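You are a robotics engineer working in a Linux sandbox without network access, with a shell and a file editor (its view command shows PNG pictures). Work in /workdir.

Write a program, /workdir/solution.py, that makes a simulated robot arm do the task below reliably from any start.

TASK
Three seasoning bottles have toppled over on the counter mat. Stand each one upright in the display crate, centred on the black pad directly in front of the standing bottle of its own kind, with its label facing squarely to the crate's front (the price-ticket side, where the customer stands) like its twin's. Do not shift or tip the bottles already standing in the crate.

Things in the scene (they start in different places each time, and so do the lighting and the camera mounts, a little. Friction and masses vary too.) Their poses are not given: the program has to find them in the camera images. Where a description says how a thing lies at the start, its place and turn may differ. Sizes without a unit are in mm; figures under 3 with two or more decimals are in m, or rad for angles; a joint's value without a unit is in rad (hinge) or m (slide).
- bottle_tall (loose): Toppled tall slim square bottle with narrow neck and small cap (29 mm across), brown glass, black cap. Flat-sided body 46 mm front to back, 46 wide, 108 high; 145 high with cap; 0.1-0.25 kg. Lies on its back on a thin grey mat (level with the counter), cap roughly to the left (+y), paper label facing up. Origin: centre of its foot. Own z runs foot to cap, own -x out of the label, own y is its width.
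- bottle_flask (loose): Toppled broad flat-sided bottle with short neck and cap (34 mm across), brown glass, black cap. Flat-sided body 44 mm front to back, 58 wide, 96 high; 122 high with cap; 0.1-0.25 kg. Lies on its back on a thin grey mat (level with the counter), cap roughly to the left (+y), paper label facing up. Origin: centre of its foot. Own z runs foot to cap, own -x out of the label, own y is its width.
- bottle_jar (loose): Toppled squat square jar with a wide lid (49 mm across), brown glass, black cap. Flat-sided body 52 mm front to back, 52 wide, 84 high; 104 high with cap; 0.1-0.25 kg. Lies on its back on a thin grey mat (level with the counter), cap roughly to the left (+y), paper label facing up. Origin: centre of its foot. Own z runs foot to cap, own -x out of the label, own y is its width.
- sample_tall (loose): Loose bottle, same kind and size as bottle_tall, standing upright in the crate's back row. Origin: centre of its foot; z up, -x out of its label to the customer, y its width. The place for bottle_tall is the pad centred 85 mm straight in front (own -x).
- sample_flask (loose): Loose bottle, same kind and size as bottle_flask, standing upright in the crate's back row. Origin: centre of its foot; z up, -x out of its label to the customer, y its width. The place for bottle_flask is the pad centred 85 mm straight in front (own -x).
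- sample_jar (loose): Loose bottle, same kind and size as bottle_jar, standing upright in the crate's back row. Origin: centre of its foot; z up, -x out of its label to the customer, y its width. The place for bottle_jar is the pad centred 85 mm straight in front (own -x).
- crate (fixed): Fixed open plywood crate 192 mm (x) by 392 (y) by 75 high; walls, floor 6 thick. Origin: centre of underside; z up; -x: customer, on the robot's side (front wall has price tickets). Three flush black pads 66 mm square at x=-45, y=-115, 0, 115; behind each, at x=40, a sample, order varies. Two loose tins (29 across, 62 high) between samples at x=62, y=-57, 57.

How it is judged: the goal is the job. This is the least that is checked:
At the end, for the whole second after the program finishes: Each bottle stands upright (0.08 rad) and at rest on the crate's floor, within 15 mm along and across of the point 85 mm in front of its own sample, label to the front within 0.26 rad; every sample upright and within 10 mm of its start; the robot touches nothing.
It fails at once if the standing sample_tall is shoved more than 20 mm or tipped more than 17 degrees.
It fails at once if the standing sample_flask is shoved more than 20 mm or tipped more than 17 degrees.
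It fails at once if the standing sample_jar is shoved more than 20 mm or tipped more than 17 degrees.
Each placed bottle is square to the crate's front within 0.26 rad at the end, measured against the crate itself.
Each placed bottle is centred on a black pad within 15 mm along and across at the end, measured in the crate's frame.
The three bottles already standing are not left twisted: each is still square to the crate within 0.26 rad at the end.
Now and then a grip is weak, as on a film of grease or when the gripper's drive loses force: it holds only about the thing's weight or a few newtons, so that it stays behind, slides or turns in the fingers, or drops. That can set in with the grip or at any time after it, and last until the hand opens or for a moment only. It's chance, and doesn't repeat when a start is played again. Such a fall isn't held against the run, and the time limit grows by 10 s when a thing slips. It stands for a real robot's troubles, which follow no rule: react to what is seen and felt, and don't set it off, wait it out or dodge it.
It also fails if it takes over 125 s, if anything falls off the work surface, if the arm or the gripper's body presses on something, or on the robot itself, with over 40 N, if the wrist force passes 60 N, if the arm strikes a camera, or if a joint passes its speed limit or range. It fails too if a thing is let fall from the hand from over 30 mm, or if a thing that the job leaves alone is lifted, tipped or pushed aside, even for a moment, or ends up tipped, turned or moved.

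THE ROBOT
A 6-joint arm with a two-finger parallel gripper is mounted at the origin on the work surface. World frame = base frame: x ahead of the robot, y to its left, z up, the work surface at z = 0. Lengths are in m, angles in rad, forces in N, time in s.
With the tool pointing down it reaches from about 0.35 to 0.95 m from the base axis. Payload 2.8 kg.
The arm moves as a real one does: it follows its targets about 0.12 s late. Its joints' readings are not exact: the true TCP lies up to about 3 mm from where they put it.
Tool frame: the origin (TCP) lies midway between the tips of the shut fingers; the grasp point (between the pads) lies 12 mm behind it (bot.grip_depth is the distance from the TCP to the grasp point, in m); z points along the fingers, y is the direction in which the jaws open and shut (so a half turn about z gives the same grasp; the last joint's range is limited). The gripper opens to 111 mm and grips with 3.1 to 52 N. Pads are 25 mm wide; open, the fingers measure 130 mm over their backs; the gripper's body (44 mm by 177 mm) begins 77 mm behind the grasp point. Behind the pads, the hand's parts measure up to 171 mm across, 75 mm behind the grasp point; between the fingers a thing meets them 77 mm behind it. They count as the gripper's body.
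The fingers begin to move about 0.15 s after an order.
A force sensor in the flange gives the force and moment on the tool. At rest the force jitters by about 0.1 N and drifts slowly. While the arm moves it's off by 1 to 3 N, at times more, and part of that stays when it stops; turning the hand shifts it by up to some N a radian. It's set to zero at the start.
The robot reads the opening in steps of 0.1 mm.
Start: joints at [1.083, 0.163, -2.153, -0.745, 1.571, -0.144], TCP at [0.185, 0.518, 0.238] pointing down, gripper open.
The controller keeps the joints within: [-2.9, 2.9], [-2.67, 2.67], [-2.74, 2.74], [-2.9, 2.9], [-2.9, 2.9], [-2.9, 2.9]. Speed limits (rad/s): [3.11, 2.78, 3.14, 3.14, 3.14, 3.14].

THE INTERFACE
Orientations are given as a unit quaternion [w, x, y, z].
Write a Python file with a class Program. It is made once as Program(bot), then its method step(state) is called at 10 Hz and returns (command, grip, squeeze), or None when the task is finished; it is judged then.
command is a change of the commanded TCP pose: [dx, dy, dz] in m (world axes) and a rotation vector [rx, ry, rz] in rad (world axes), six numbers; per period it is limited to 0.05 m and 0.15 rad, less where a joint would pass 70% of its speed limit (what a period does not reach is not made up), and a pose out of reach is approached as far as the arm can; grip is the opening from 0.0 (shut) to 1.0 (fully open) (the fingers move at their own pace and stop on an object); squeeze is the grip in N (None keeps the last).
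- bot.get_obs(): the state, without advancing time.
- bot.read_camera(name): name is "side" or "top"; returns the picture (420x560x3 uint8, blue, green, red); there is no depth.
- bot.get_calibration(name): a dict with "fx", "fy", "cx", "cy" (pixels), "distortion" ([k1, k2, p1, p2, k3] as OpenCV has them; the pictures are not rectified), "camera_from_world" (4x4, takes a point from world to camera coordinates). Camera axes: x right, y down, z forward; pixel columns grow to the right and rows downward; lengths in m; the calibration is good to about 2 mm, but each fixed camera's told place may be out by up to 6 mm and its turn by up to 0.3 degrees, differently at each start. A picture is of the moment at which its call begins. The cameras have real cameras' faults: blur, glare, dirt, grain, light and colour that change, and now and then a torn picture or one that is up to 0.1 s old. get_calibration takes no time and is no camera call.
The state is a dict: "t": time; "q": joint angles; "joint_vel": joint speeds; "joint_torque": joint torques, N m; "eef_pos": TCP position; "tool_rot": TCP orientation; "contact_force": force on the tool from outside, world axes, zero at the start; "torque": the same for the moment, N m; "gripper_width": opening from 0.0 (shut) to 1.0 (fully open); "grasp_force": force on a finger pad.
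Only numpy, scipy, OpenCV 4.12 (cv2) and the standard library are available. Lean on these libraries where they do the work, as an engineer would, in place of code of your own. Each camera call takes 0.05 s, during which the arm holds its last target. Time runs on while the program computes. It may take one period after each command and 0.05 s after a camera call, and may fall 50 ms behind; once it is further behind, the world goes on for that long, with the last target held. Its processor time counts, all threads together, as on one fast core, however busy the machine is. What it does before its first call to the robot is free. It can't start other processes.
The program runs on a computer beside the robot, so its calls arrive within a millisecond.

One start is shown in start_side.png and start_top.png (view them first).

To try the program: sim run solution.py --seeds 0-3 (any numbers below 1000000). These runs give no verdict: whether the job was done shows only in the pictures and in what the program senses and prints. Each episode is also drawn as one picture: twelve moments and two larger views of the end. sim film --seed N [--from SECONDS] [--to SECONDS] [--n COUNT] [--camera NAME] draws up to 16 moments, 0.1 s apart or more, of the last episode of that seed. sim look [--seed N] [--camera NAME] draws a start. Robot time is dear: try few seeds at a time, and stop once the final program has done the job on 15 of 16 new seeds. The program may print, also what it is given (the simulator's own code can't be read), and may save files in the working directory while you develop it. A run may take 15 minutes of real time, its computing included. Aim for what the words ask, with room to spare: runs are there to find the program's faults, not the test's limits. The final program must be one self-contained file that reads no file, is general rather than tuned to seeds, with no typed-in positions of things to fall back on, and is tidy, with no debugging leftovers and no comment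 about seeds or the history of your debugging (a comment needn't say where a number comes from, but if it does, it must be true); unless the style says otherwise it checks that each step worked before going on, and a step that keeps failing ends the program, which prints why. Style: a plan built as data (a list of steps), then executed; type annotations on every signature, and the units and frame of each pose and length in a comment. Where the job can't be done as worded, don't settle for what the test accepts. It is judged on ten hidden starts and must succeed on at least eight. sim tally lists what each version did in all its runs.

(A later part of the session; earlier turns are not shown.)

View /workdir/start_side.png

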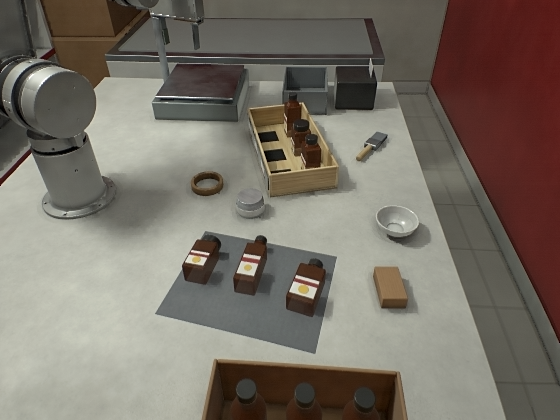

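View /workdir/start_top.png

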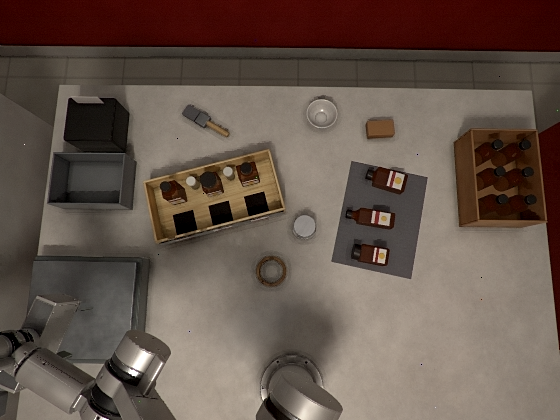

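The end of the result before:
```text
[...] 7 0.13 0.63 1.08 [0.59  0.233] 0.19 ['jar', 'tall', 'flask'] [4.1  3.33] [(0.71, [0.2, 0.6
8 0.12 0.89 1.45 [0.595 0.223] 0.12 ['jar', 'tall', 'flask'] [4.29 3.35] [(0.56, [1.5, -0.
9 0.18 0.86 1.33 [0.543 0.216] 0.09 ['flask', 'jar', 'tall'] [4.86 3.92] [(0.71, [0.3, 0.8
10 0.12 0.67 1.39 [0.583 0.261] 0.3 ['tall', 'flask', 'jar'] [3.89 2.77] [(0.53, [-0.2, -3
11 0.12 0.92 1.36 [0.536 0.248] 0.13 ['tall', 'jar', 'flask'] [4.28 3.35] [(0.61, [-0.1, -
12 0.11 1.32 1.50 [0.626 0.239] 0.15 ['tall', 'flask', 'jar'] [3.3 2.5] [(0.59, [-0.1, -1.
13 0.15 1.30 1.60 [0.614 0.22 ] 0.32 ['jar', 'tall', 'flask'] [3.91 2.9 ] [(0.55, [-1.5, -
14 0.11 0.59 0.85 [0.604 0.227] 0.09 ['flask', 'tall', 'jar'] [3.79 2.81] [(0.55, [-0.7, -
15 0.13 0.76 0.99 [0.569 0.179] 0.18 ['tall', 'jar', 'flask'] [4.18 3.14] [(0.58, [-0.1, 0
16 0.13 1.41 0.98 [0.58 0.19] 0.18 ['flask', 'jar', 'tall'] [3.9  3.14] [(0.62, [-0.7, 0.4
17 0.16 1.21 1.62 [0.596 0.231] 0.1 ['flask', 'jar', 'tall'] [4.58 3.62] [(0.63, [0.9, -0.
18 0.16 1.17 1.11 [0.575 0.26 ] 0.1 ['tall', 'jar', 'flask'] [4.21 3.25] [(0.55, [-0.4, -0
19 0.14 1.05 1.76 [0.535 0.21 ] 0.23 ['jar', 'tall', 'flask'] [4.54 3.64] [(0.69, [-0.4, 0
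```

```bash
cd /workdir; sim run solution.py --seeds 100-107
```

```text
seed 100: ran (69.84 s, 2.14 s of it while the program computed)
  peaks (forces smoothed over 0.04 s; joint_speed as a share of its limit): {'wrist_N': 28.59, 'joint_speed': 0.54}
  printed:
     68.1 s  the jar bottle is +4 mm, +0 mm and 0.00 rad off its pad
     68.1 s  the flask bottle is -1 mm, -1 mm and 0.00 rad off its pad
     68.1 s  the tall bottle is +0 mm, +1 mm and 0.00 rad off its pad
     68.1 s  all three bottles stand on their pads
seed 101: ran (78.5 s, 3.4 s of it while the program computed)
  peaks (forces smoothed over 0.04 s; joint_speed as a share of its limit): {'wrist_N': 27.12, 'joint_speed': 0.55}
  printed:
      7.8 s  stand_up jar: the bottle has slipped out of its grip
     76.7 s  the jar bottle is -0 mm, -0 mm and 0.00 rad off its pad
     76.7 s  the flask bottle is +0 mm, -1 mm and 0.00 rad off its pad
     76.7 s  the tall bottle is -0 mm, -0 mm and 0.00 rad off its pad
     76.7 s  all three bottles stand on their pads
seed 102: ran (76.53 s, 2.83 s of it while the program computed)
  peaks (forces smoothed over 0.04 s; joint_speed as a share of its limit): {'wrist_N': 27.42, 'joint_speed': 0.53}
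  printed:
     49.8 s  stand_up tall: the bottle has slipped out of its grip
     74.8 s  the jar bottle is +2 mm, -1 mm and 0.00 rad off its pad
     74.8 s  the flask bottle is +1 mm, +1 mm and 0.00 rad off its pad
     74.8 s  the tall bottle is +0 mm, +2 mm and 0.00 rad off its pad
     74.8 s  all three bottles stand on their pads
seed 103: ran (76.09 s, 2.59 s of it while the program computed)
  peaks (forces smoothed over 0.04 s; joint_speed as a share of its limit): {'wrist_N': 30.33, 'joint_speed': 0.52}
  printed:
     74.4 s  the jar bottle is +8 mm, -2 mm and 0.05 rad off its pad
     74.4 s  the flask bottle is -2 mm, -2 mm and 0.00 rad off its pad
     74.4 s  the tall bottle is -2 mm, -2 mm and 0.00 rad off its pad
     74.4 s  all three bottles stand on their pads
seed 104: ran (70.97 s, 2.17 s of it while the program computed)
  peaks (forces smoothed over 0.04 s; joint_speed as a share of its limit): {'wrist_N': 31.02, 'joint_speed': 0.54}
  printed:
     69.2 s  the jar bottle is -1 mm, -3 mm and 0.00 rad off its pad
     69.2 s  the flask bottle is -0 mm, -3 mm and 0.00 rad off its pad
     69.2 s  the tall bottle is +0 mm, -0 mm and 0.00 rad off its pad
     69.2 s  all three bottles stand on their pads
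seed 105: ran (69.21 s, 2.81 s of it while the program computed)
  peaks (forces smoothed over 0.04 s; joint_speed as a share of its limit): {'wrist_N': 26.27, 'joint_speed': 0.54}
  printed:
     67.4 s  the jar bottle is +1 mm, +2 mm and 0.00 rad off its pad
     67.4 s  the flask bottle is -0 mm, +1 mm and 0.00 rad off its pad
     67.4 s  the tall bottle is -0 mm, -1 mm and 0.00 rad off its pad
     67.4 s  all three bottles stand on their pads
seed 106: ran (79.43 s, 4.33 s of it while the program computed)
  peaks (forces smoothed over 0.04 s; joint_speed as a share of its limit): {'wrist_N': 26.93, 'joint_speed': 0.54}
  printed:
     40.9 s  shelve flask: the bottle has slipped out of its grip
     77.7 s  the jar bottle is +1 mm, -3 mm and 0.00 rad off its pad
     77.7 s  the flask bottle is +1 mm, -2 mm and 0.00 rad off its pad
     77.7 s  the tall bottle is -1 mm, +0 mm and 0.00 rad off its pad
     77.7 s  all three bottles stand on their pads
seed 107: ran (70.82 s, 2.52 s of it while the program computed)
  peaks (forces smoothed over 0.04 s; joint_speed as a share of its limit): {'wrist_N': 27.47, 'joint_speed': 0.55}
  printed:
     69.0 s  the jar bottle is +1 mm, -7 mm and 0.00 rad off its pad
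     69.0 s  the flask bottle is -1 mm, -1 mm and 0.00 rad off its pad
     69.0 s  the tall bottle is -2 mm, +1 mm and 0.00 rad off its pad
     69.0 s  all three bottles stand on their pads
seed 100 drawn, picture: /workdir/pics/film_48_100.png
seed 101 drawn, picture: /workdir/pics/film_48_101.png
seed 102 drawn, picture: /workdir/pics/film_48_102.png
seed 103 drawn, picture: /workdir/pics/film_48_103.png
seed 104 drawn, picture: /workdir/pics/film_48_104.png
seed 105 drawn, picture: /workdir/pics/film_48_105.png
seed 106 drawn, picture: /workdir/pics/film_48_106.png
seed 107 drawn, picture: /workdir/pics/film_48_107.png
8 run
```

```bash
cd /workdir; cat > ends.py <<'E'
import cv2,sys,glob,numpy as np
T=[]
for s in sys.argv[1:]:
    im=cv2.imread(sorted(glob.glob(f'pics/film_*_{s}.png'),key=lambda f:int(f.split('_')[1]))[-1])[675:]
    a=cv2.resize(im[125:275,135:360],None,fx=2.6,fy=2.6,interpolation=2);b=cv2.resize(im[90:240,835:995],None,fx=2.6,fy=2.6,interpolation=2)
    t=np.hstack([a,b]);t=np.clip(t*(150/np.median(t)),0,255).astype(np.uint8);cv2.putText(t,s,(5,25),0,.9,(0,255,255),2);T.append(t)
cv2.imwrite('o.png',np.vstack([np.hstack(T[i:i+2]) for i in range(0,len(T),2)]))
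E
python3 ends.py 100 101 102 103 104 105 106 107; sim film --seed 106 --from 39.2 --to 51 --n 16 --camera side
```

View /workdir/o.png

```text
picture: /workdir/pics/part_1_106.png
```

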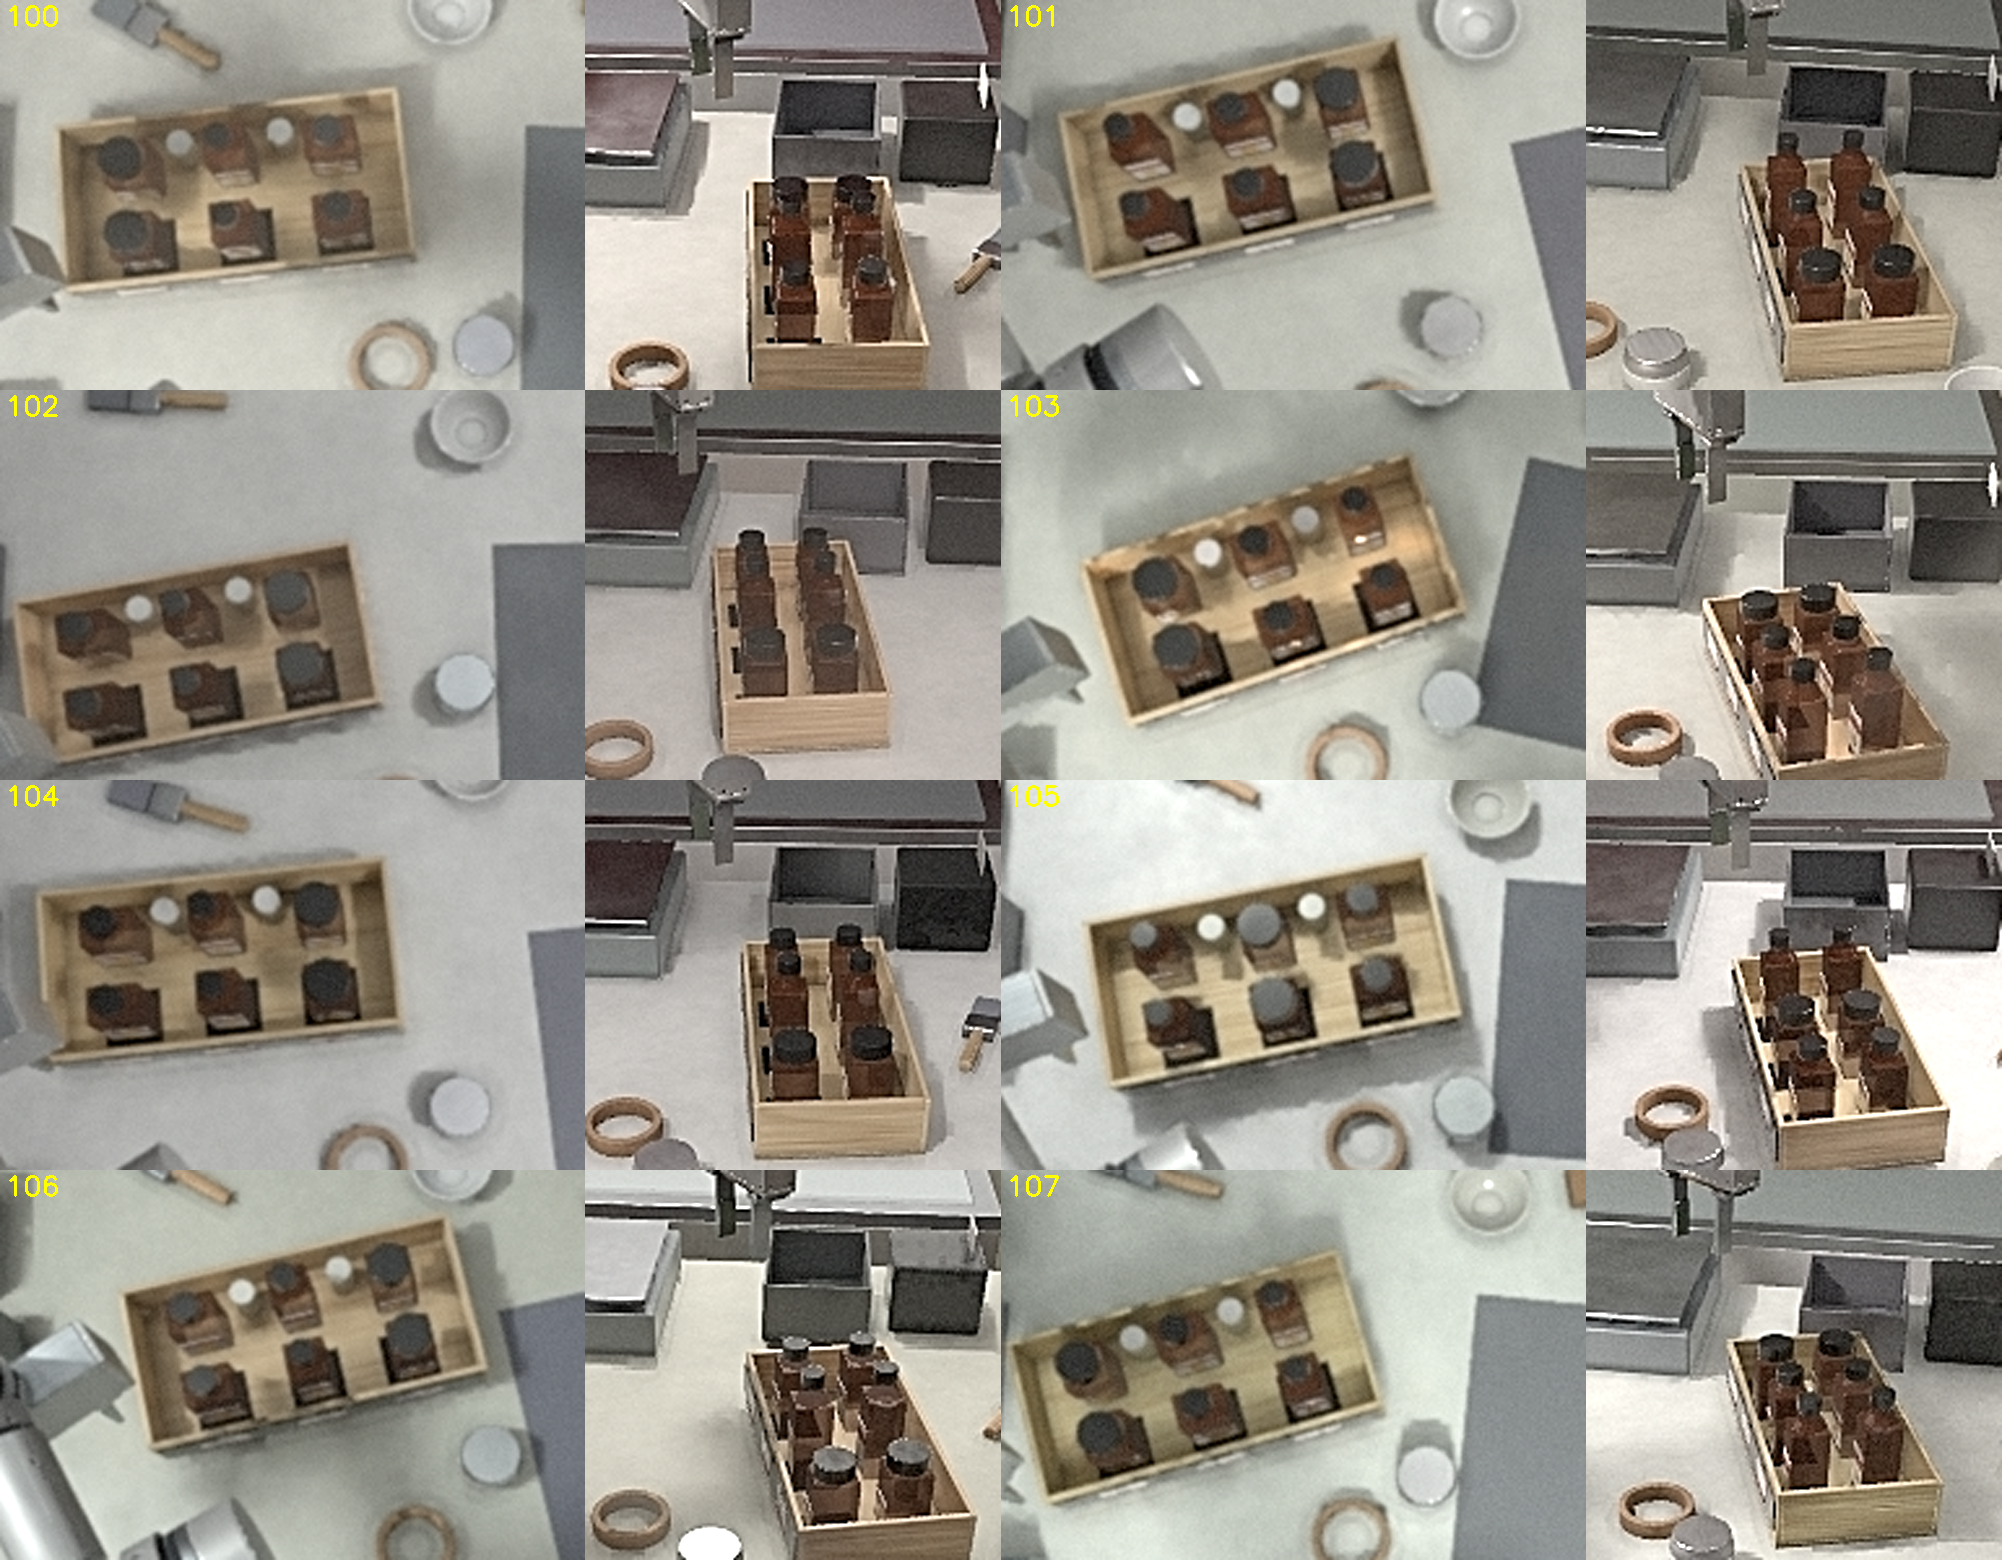

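View /workdir/pics/part_1_106.png

```bash
cd /workdir; sim tally | tail -5; md5sum solution.py; cat src/[a-e]_*.py | md5sum; sim run solution.py --seeds 108-115
```

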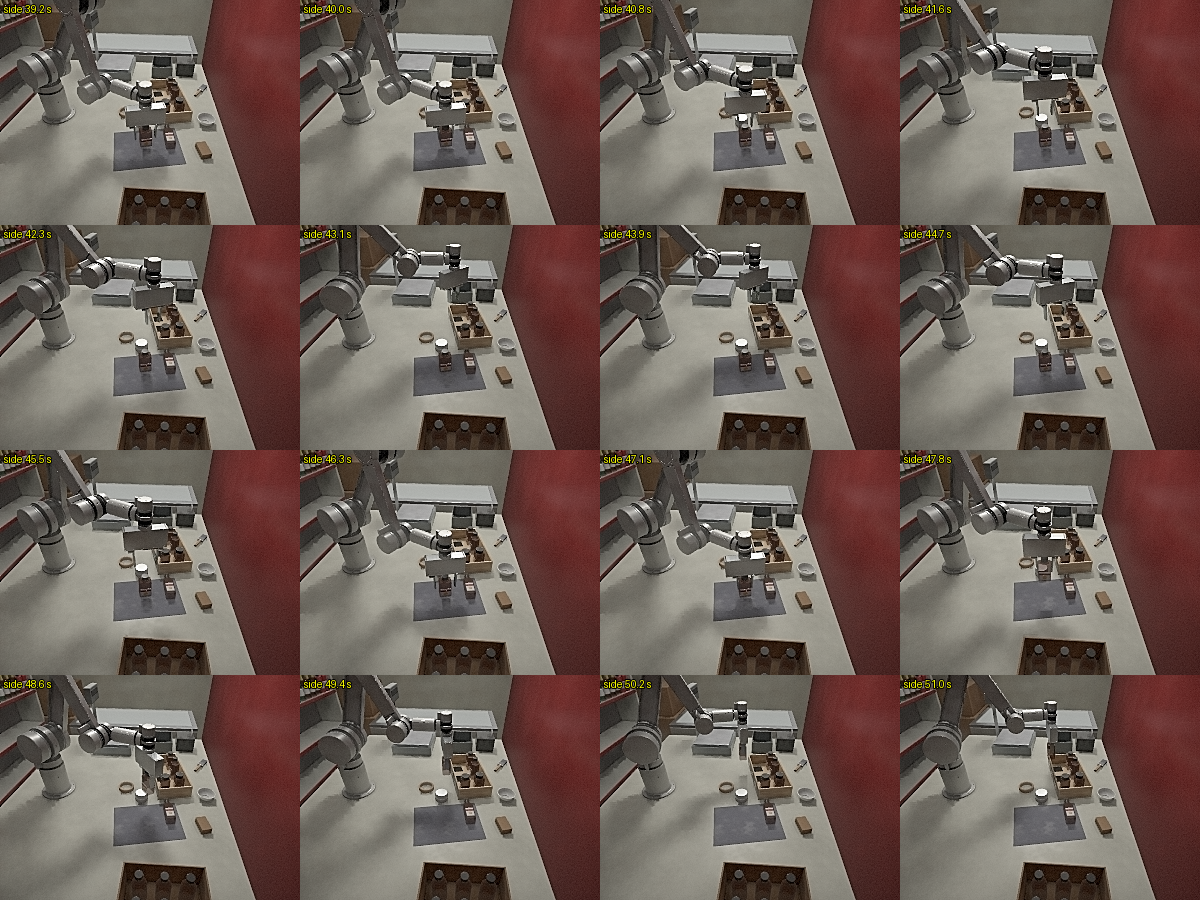

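```text
version 9, inj1.py: 1 runs, on seeds 9; peak wrist force 27 N, highest fall 6 mm, largest shift of a thing to be left alone 0 mm
version 10, inj3.py: 1 runs, on seeds 11; peak wrist force 27 N, highest fall 44 mm, largest shift of a thing to be left alone 0 mm
version 11, inj2.py: 1 runs, on seeds 10; peak wrist force 25 N, highest fall 75 mm, largest shift of a thing to be left alone 0 mm
version 12, inj0.py: 1 runs, on seeds 8; peak wrist force 27 N, highest fall 31 mm, largest shift of a thing to be left alone 0 mm
version 13, solution.py as it stands: 8 runs, on seeds 100-107; peak wrist force 31 N, highest fall 2 mm, largest shift of a thing to be left alone 0 mm
c4dbc212290b452cc6bd206898edaf62  solution.py
c4dbc212290b452cc6bd206898edaf62  -
seed 108: ran (78.88 s, 5.08 s of it while the program computed)
  peaks (forces smoothed over 0.04 s; joint_speed as a share of its limit): {'wrist_N': 27.67, 'joint_speed': 0.54}
  printed:
     18.8 s  shelve jar: the bottle has slipped out of its grip
     77.0 s  the jar bottle is +1 mm, -2 mm and 0.00 rad off its pad
     77.0 s  the flask bottle is -1 mm, -0 mm and 0.00 rad off its pad
     77.0 s  the tall bottle is -2 mm, +1 mm and 0.00 rad off its pad
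     77.0 s  all three bottles stand on their pads
seed 109: ran (88.17 s, 5.57 s of it while the program computed)
  peaks (forces smoothed over 0.04 s; joint_speed as a share of its limit): {'wrist_N': 31.66, 'joint_speed': 0.55}
  printed:
     19.2 s  shelve jar: the bottle has slipped out of its grip
     19.9 s  shelve jar: the hand has bumped into something
     50.3 s  shelve flask: the bottle has slipped out of its grip
     86.3 s  the jar bottle is +1 mm, -1 mm and 0.00 rad off its pad
     86.3 s  the flask bottle is -2 mm, -1 mm and 0.00 rad off its pad
     86.3 s  the tall bottle is -1 mm, -1 mm and 0.00 rad off its pad
     86.3 s  all three bottles stand on their pads
seed 110: ran (73.51 s, 4.21 s of it while the program computed)
  peaks (forces smoothed over 0.04 s; joint_speed as a share of its limit): {'wrist_N': 27.59, 'joint_speed': 0.54}
  printed:
     71.7 s  the jar bottle is -0 mm, -2 mm and 0.00 rad off its pad
     71.7 s  the flask bottle is -2 mm, -1 mm and 0.00 rad off its pad
     71.7 s  the tall bottle is -2 mm, +1 mm and 0.00 rad off its pad
     71.7 s  all three bottles stand on their pads
seed 111: ran (71.15 s, 4.75 s of it while the program computed)
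  peaks (forces smoothed over 0.04 s; joint_speed as a share of its limit): {'wrist_N': 26.05, 'joint_speed': 0.54}
  printed:
     69.4 s  the jar bottle is -0 mm, -2 mm and 0.00 rad off its pad
     69.4 s  the flask bottle is +1 mm, +0 mm and 0.00 rad off its pad
     69.4 s  the tall bottle is +0 mm, -1 mm and 0.00 rad off its pad
     69.4 s  all three bottles stand on their pads
seed 112: ran (69.57 s, 2.47 s of it while the program computed)
  peaks (forces smoothed over 0.04 s; joint_speed as a share of its limit): {'wrist_N': 29.08, 'joint_speed': 0.55}
  printed:
     67.9 s  the jar bottle is +2 mm, +0 mm and 0.00 rad off its pad
     67.9 s  the flask bottle is +1 mm, +1 mm and 0.00 rad off its pad
     67.9 s  the tall bottle is +1 mm, +1 mm and 0.00 rad off its pad
     67.9 s  all three bottles stand on their pads
seed 113: ran (68.43 s, 2.73 s of it while the program computed)
  peaks (forces smoothed over 0.04 s; joint_speed as a share of its limit): {'wrist_N': 27.14, 'joint_speed': 0.54}
  printed:
     66.8 s  the jar bottle is -1 mm, +0 mm and 0.00 rad off its pad
     66.8 s  the flask bottle is -2 mm, +2 mm and 0.00 rad off its pad
     66.8 s  the tall bottle is -1 mm, -1 mm and 0.00 rad off its pad
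     66.8 s  all three bottles stand on their pads
seed 114: ran (71.73 s, 3.23 s of it while the program computed)
  peaks (forces smoothed over 0.04 s; joint_speed as a share of its limit): {'wrist_N': 28.63, 'joint_speed': 0.54}
  printed:
     70.0 s  the jar bottle is +0 mm, -1 mm and 0.00 rad off its pad
     70.0 s  the flask bottle is +0 mm, +0 mm and 0.00 rad off its pad
     70.0 s  the tall bottle is -1 mm, -0 mm and 0.00 rad off its pad
     70.0 s  all three bottles stand on their pads
seed 115: ran (76.83 s, 3.82 s of it while the program computed)
  peaks (forces smoothed over 0.04 s; joint_speed as a share of its limit): {'wrist_N': 25.85, 'joint_speed': 0.53}
  printed:
     28.9 s  stand_up flask: the bottle has slipped out of its grip
     75.0 s  the jar bottle is +0 mm, +1 mm and 0.00 rad off its pad
     75.0 s  the flask bottle is -1 mm, +3 mm and 0.00 rad off its pad
     75.0 s  the tall bottle is +0 mm, +2 mm and 0.00 rad off its pad
     75.0 s  all three bottles stand on their pads
seed 108 drawn, picture: /workdir/pics/film_56_108.png
seed 109 drawn, picture: /workdir/pics/film_56_109.png
seed 110 drawn, picture: /workdir/pics/film_56_110.png
seed 111 drawn, picture: /workdir/pics/film_56_111.png
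seed 112 drawn, picture: /workdir/pics/film_56_112.png
seed 113 drawn, picture: /workdir/pics/film_56_113.png
seed 114 drawn, picture: /workdir/pics/film_56_114.png
seed 115 drawn, picture: /workdir/pics/film_56_115.png
8 run
```

```bash
cd /workdir; python3 ends.py 108 109 110 111 112 113 114 115; sim tally; sim film --seed 109 --from 18.2 --to 21.2 --n 16 --camera side; cp "$(ls -t pics/part_*_109.png | head -1)" o2.png
```

View /workdir/o.png

View /workdir/o2.png

```text
versions 1-1: 4 runs
version 2, probe2.py: 1 runs, on seeds 4; peak wrist force 1 N, highest fall 0 mm, largest shift of a thing to be left alone 0 mm
version 3, probe.py: 16 runs, on seeds 5-20; peak wrist force 0 N, highest fall 0 mm, largest shift of a thing to be left alone 0 mm
version 4, dev.py: 2 runs, on seeds 0-1; peak wrist force 62 N, highest fall 0 mm, largest shift of a thing to be left alone 0 mm
version 5, dev1.py: 1 runs, on seeds 0; peak wrist force 26 N, highest fall 0 mm, largest shift of a thing to be left alone 0 mm
version 6, dev.py: 2 runs, on seeds 0-1; peak wrist force 26 N, highest fall 30 mm, largest shift of a thing to be left alone 0 mm
version 7, dev.py: 4 runs, on seeds 2-5; peak wrist force 33 N, highest fall 0 mm, largest shift of a thing to be left alone 0 mm
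version 8, dev.py: 6 runs, on seeds 2-7; peak wrist force 33 N, highest fall 0 mm, largest shift of a thing to be left alone 0 mm
version 9, inj1.py: 1 runs, on seeds 9; peak wrist force 27 N, highest fall 6 mm, largest shift of a thing to be left alone 0 mm
version 10, inj3.py: 1 runs, on seeds 11; peak wrist force 27 N, highest fall 44 mm, largest shift of a thing to be left alone 0 mm
version 11, inj2.py: 1 runs, on seeds 10; peak wrist force 25 N, highest fall 75 mm, largest shift of a thing to be left alone 0 mm
version 12, inj0.py: 1 runs, on seeds 8; peak wrist force 27 N, highest fall 31 mm, largest shift of a thing to be left alone 0 mm
version 13, solution.py as it stands: 16 runs, on seeds 100-115; peak wrist force 32 N, highest fall 2 mm, largest shift of a thing to be left alone 0 mm
picture: /workdir/pics/part_2_109.png
```

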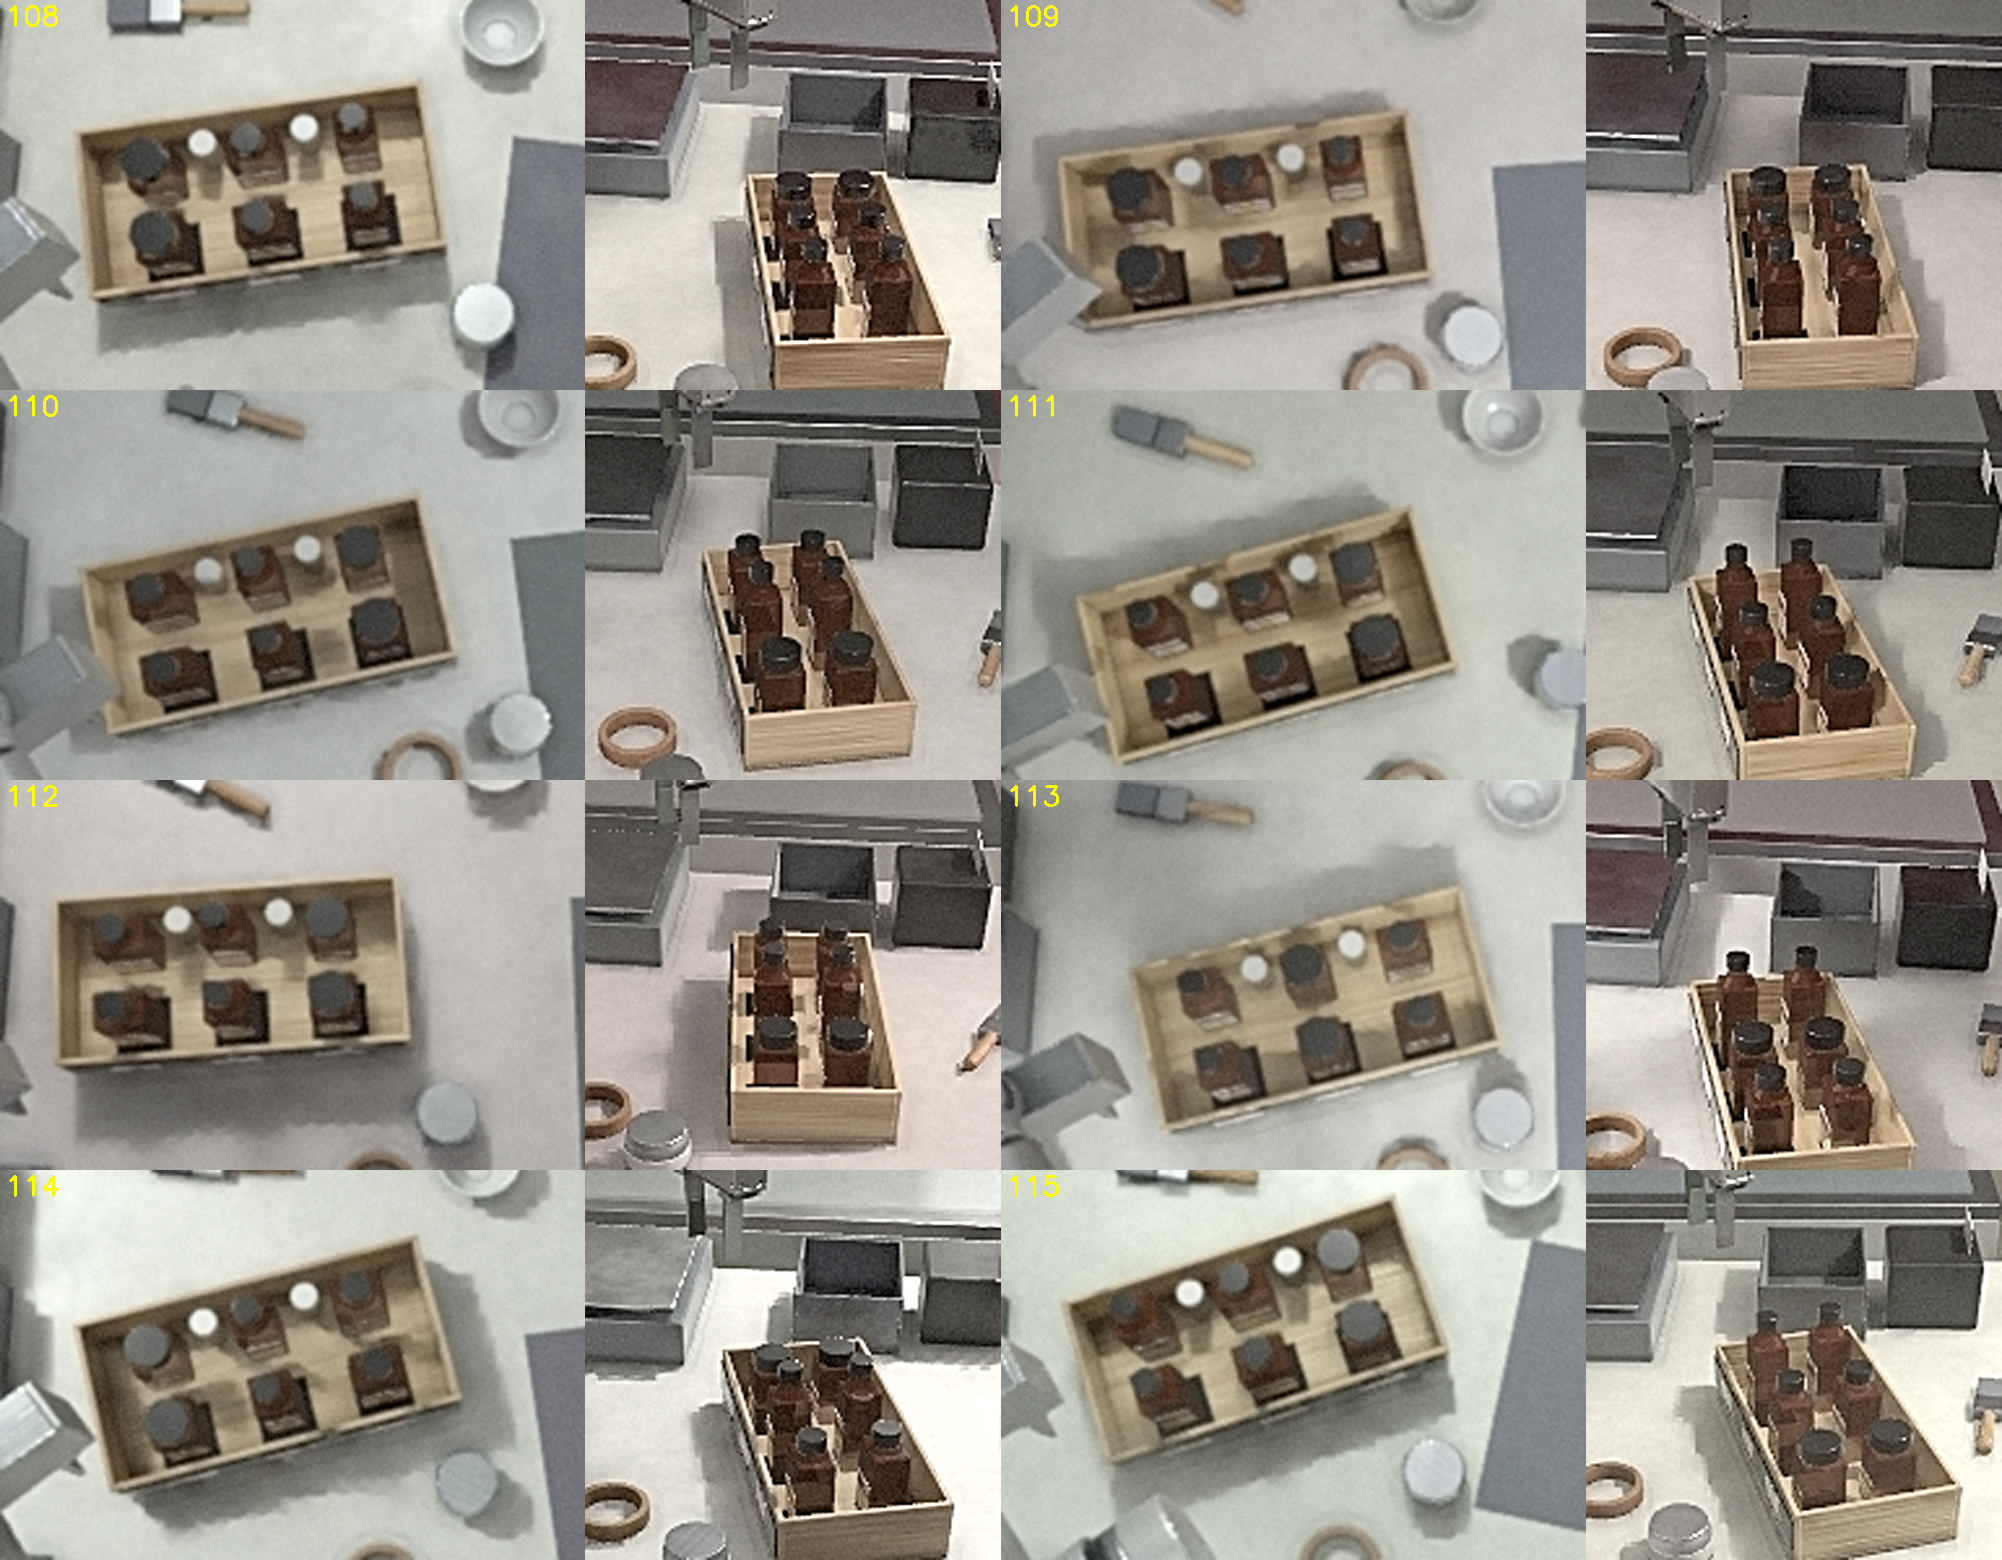

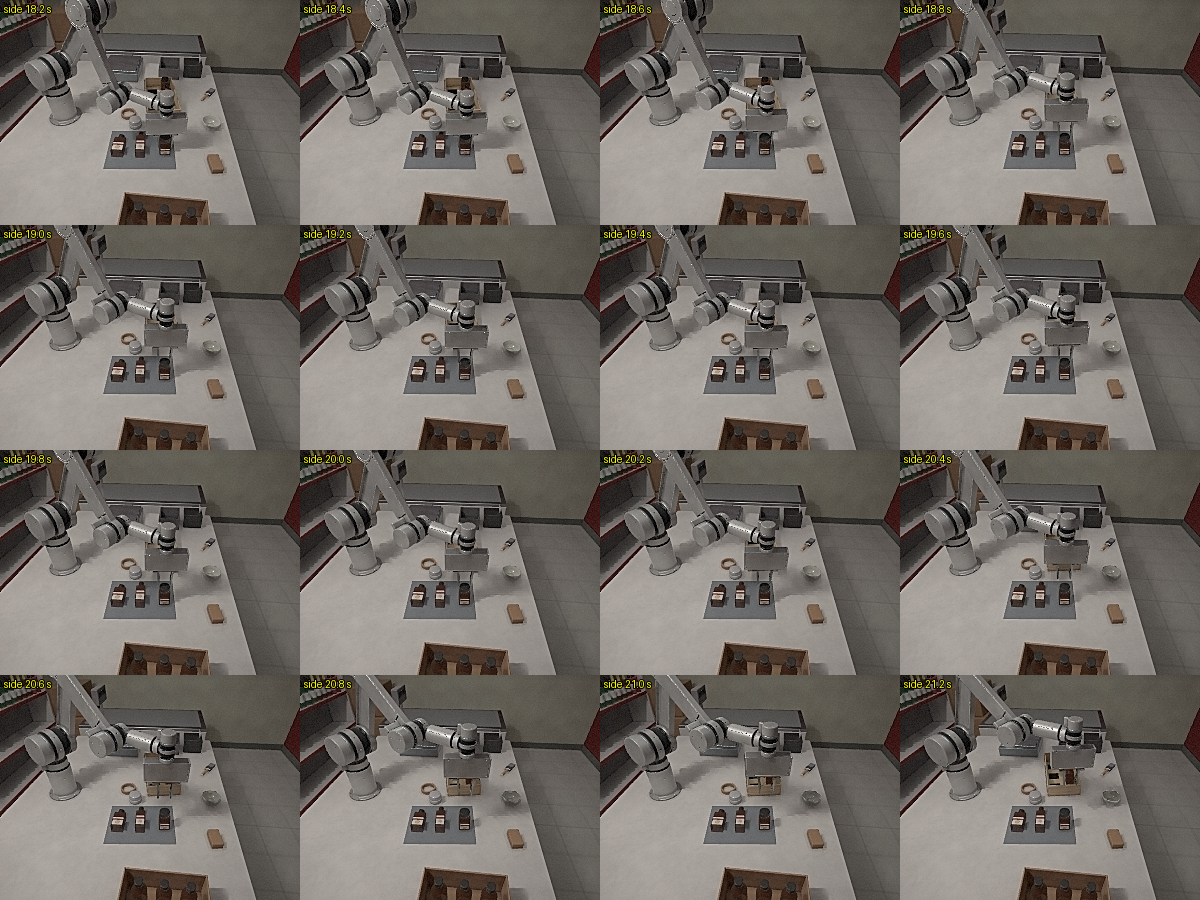

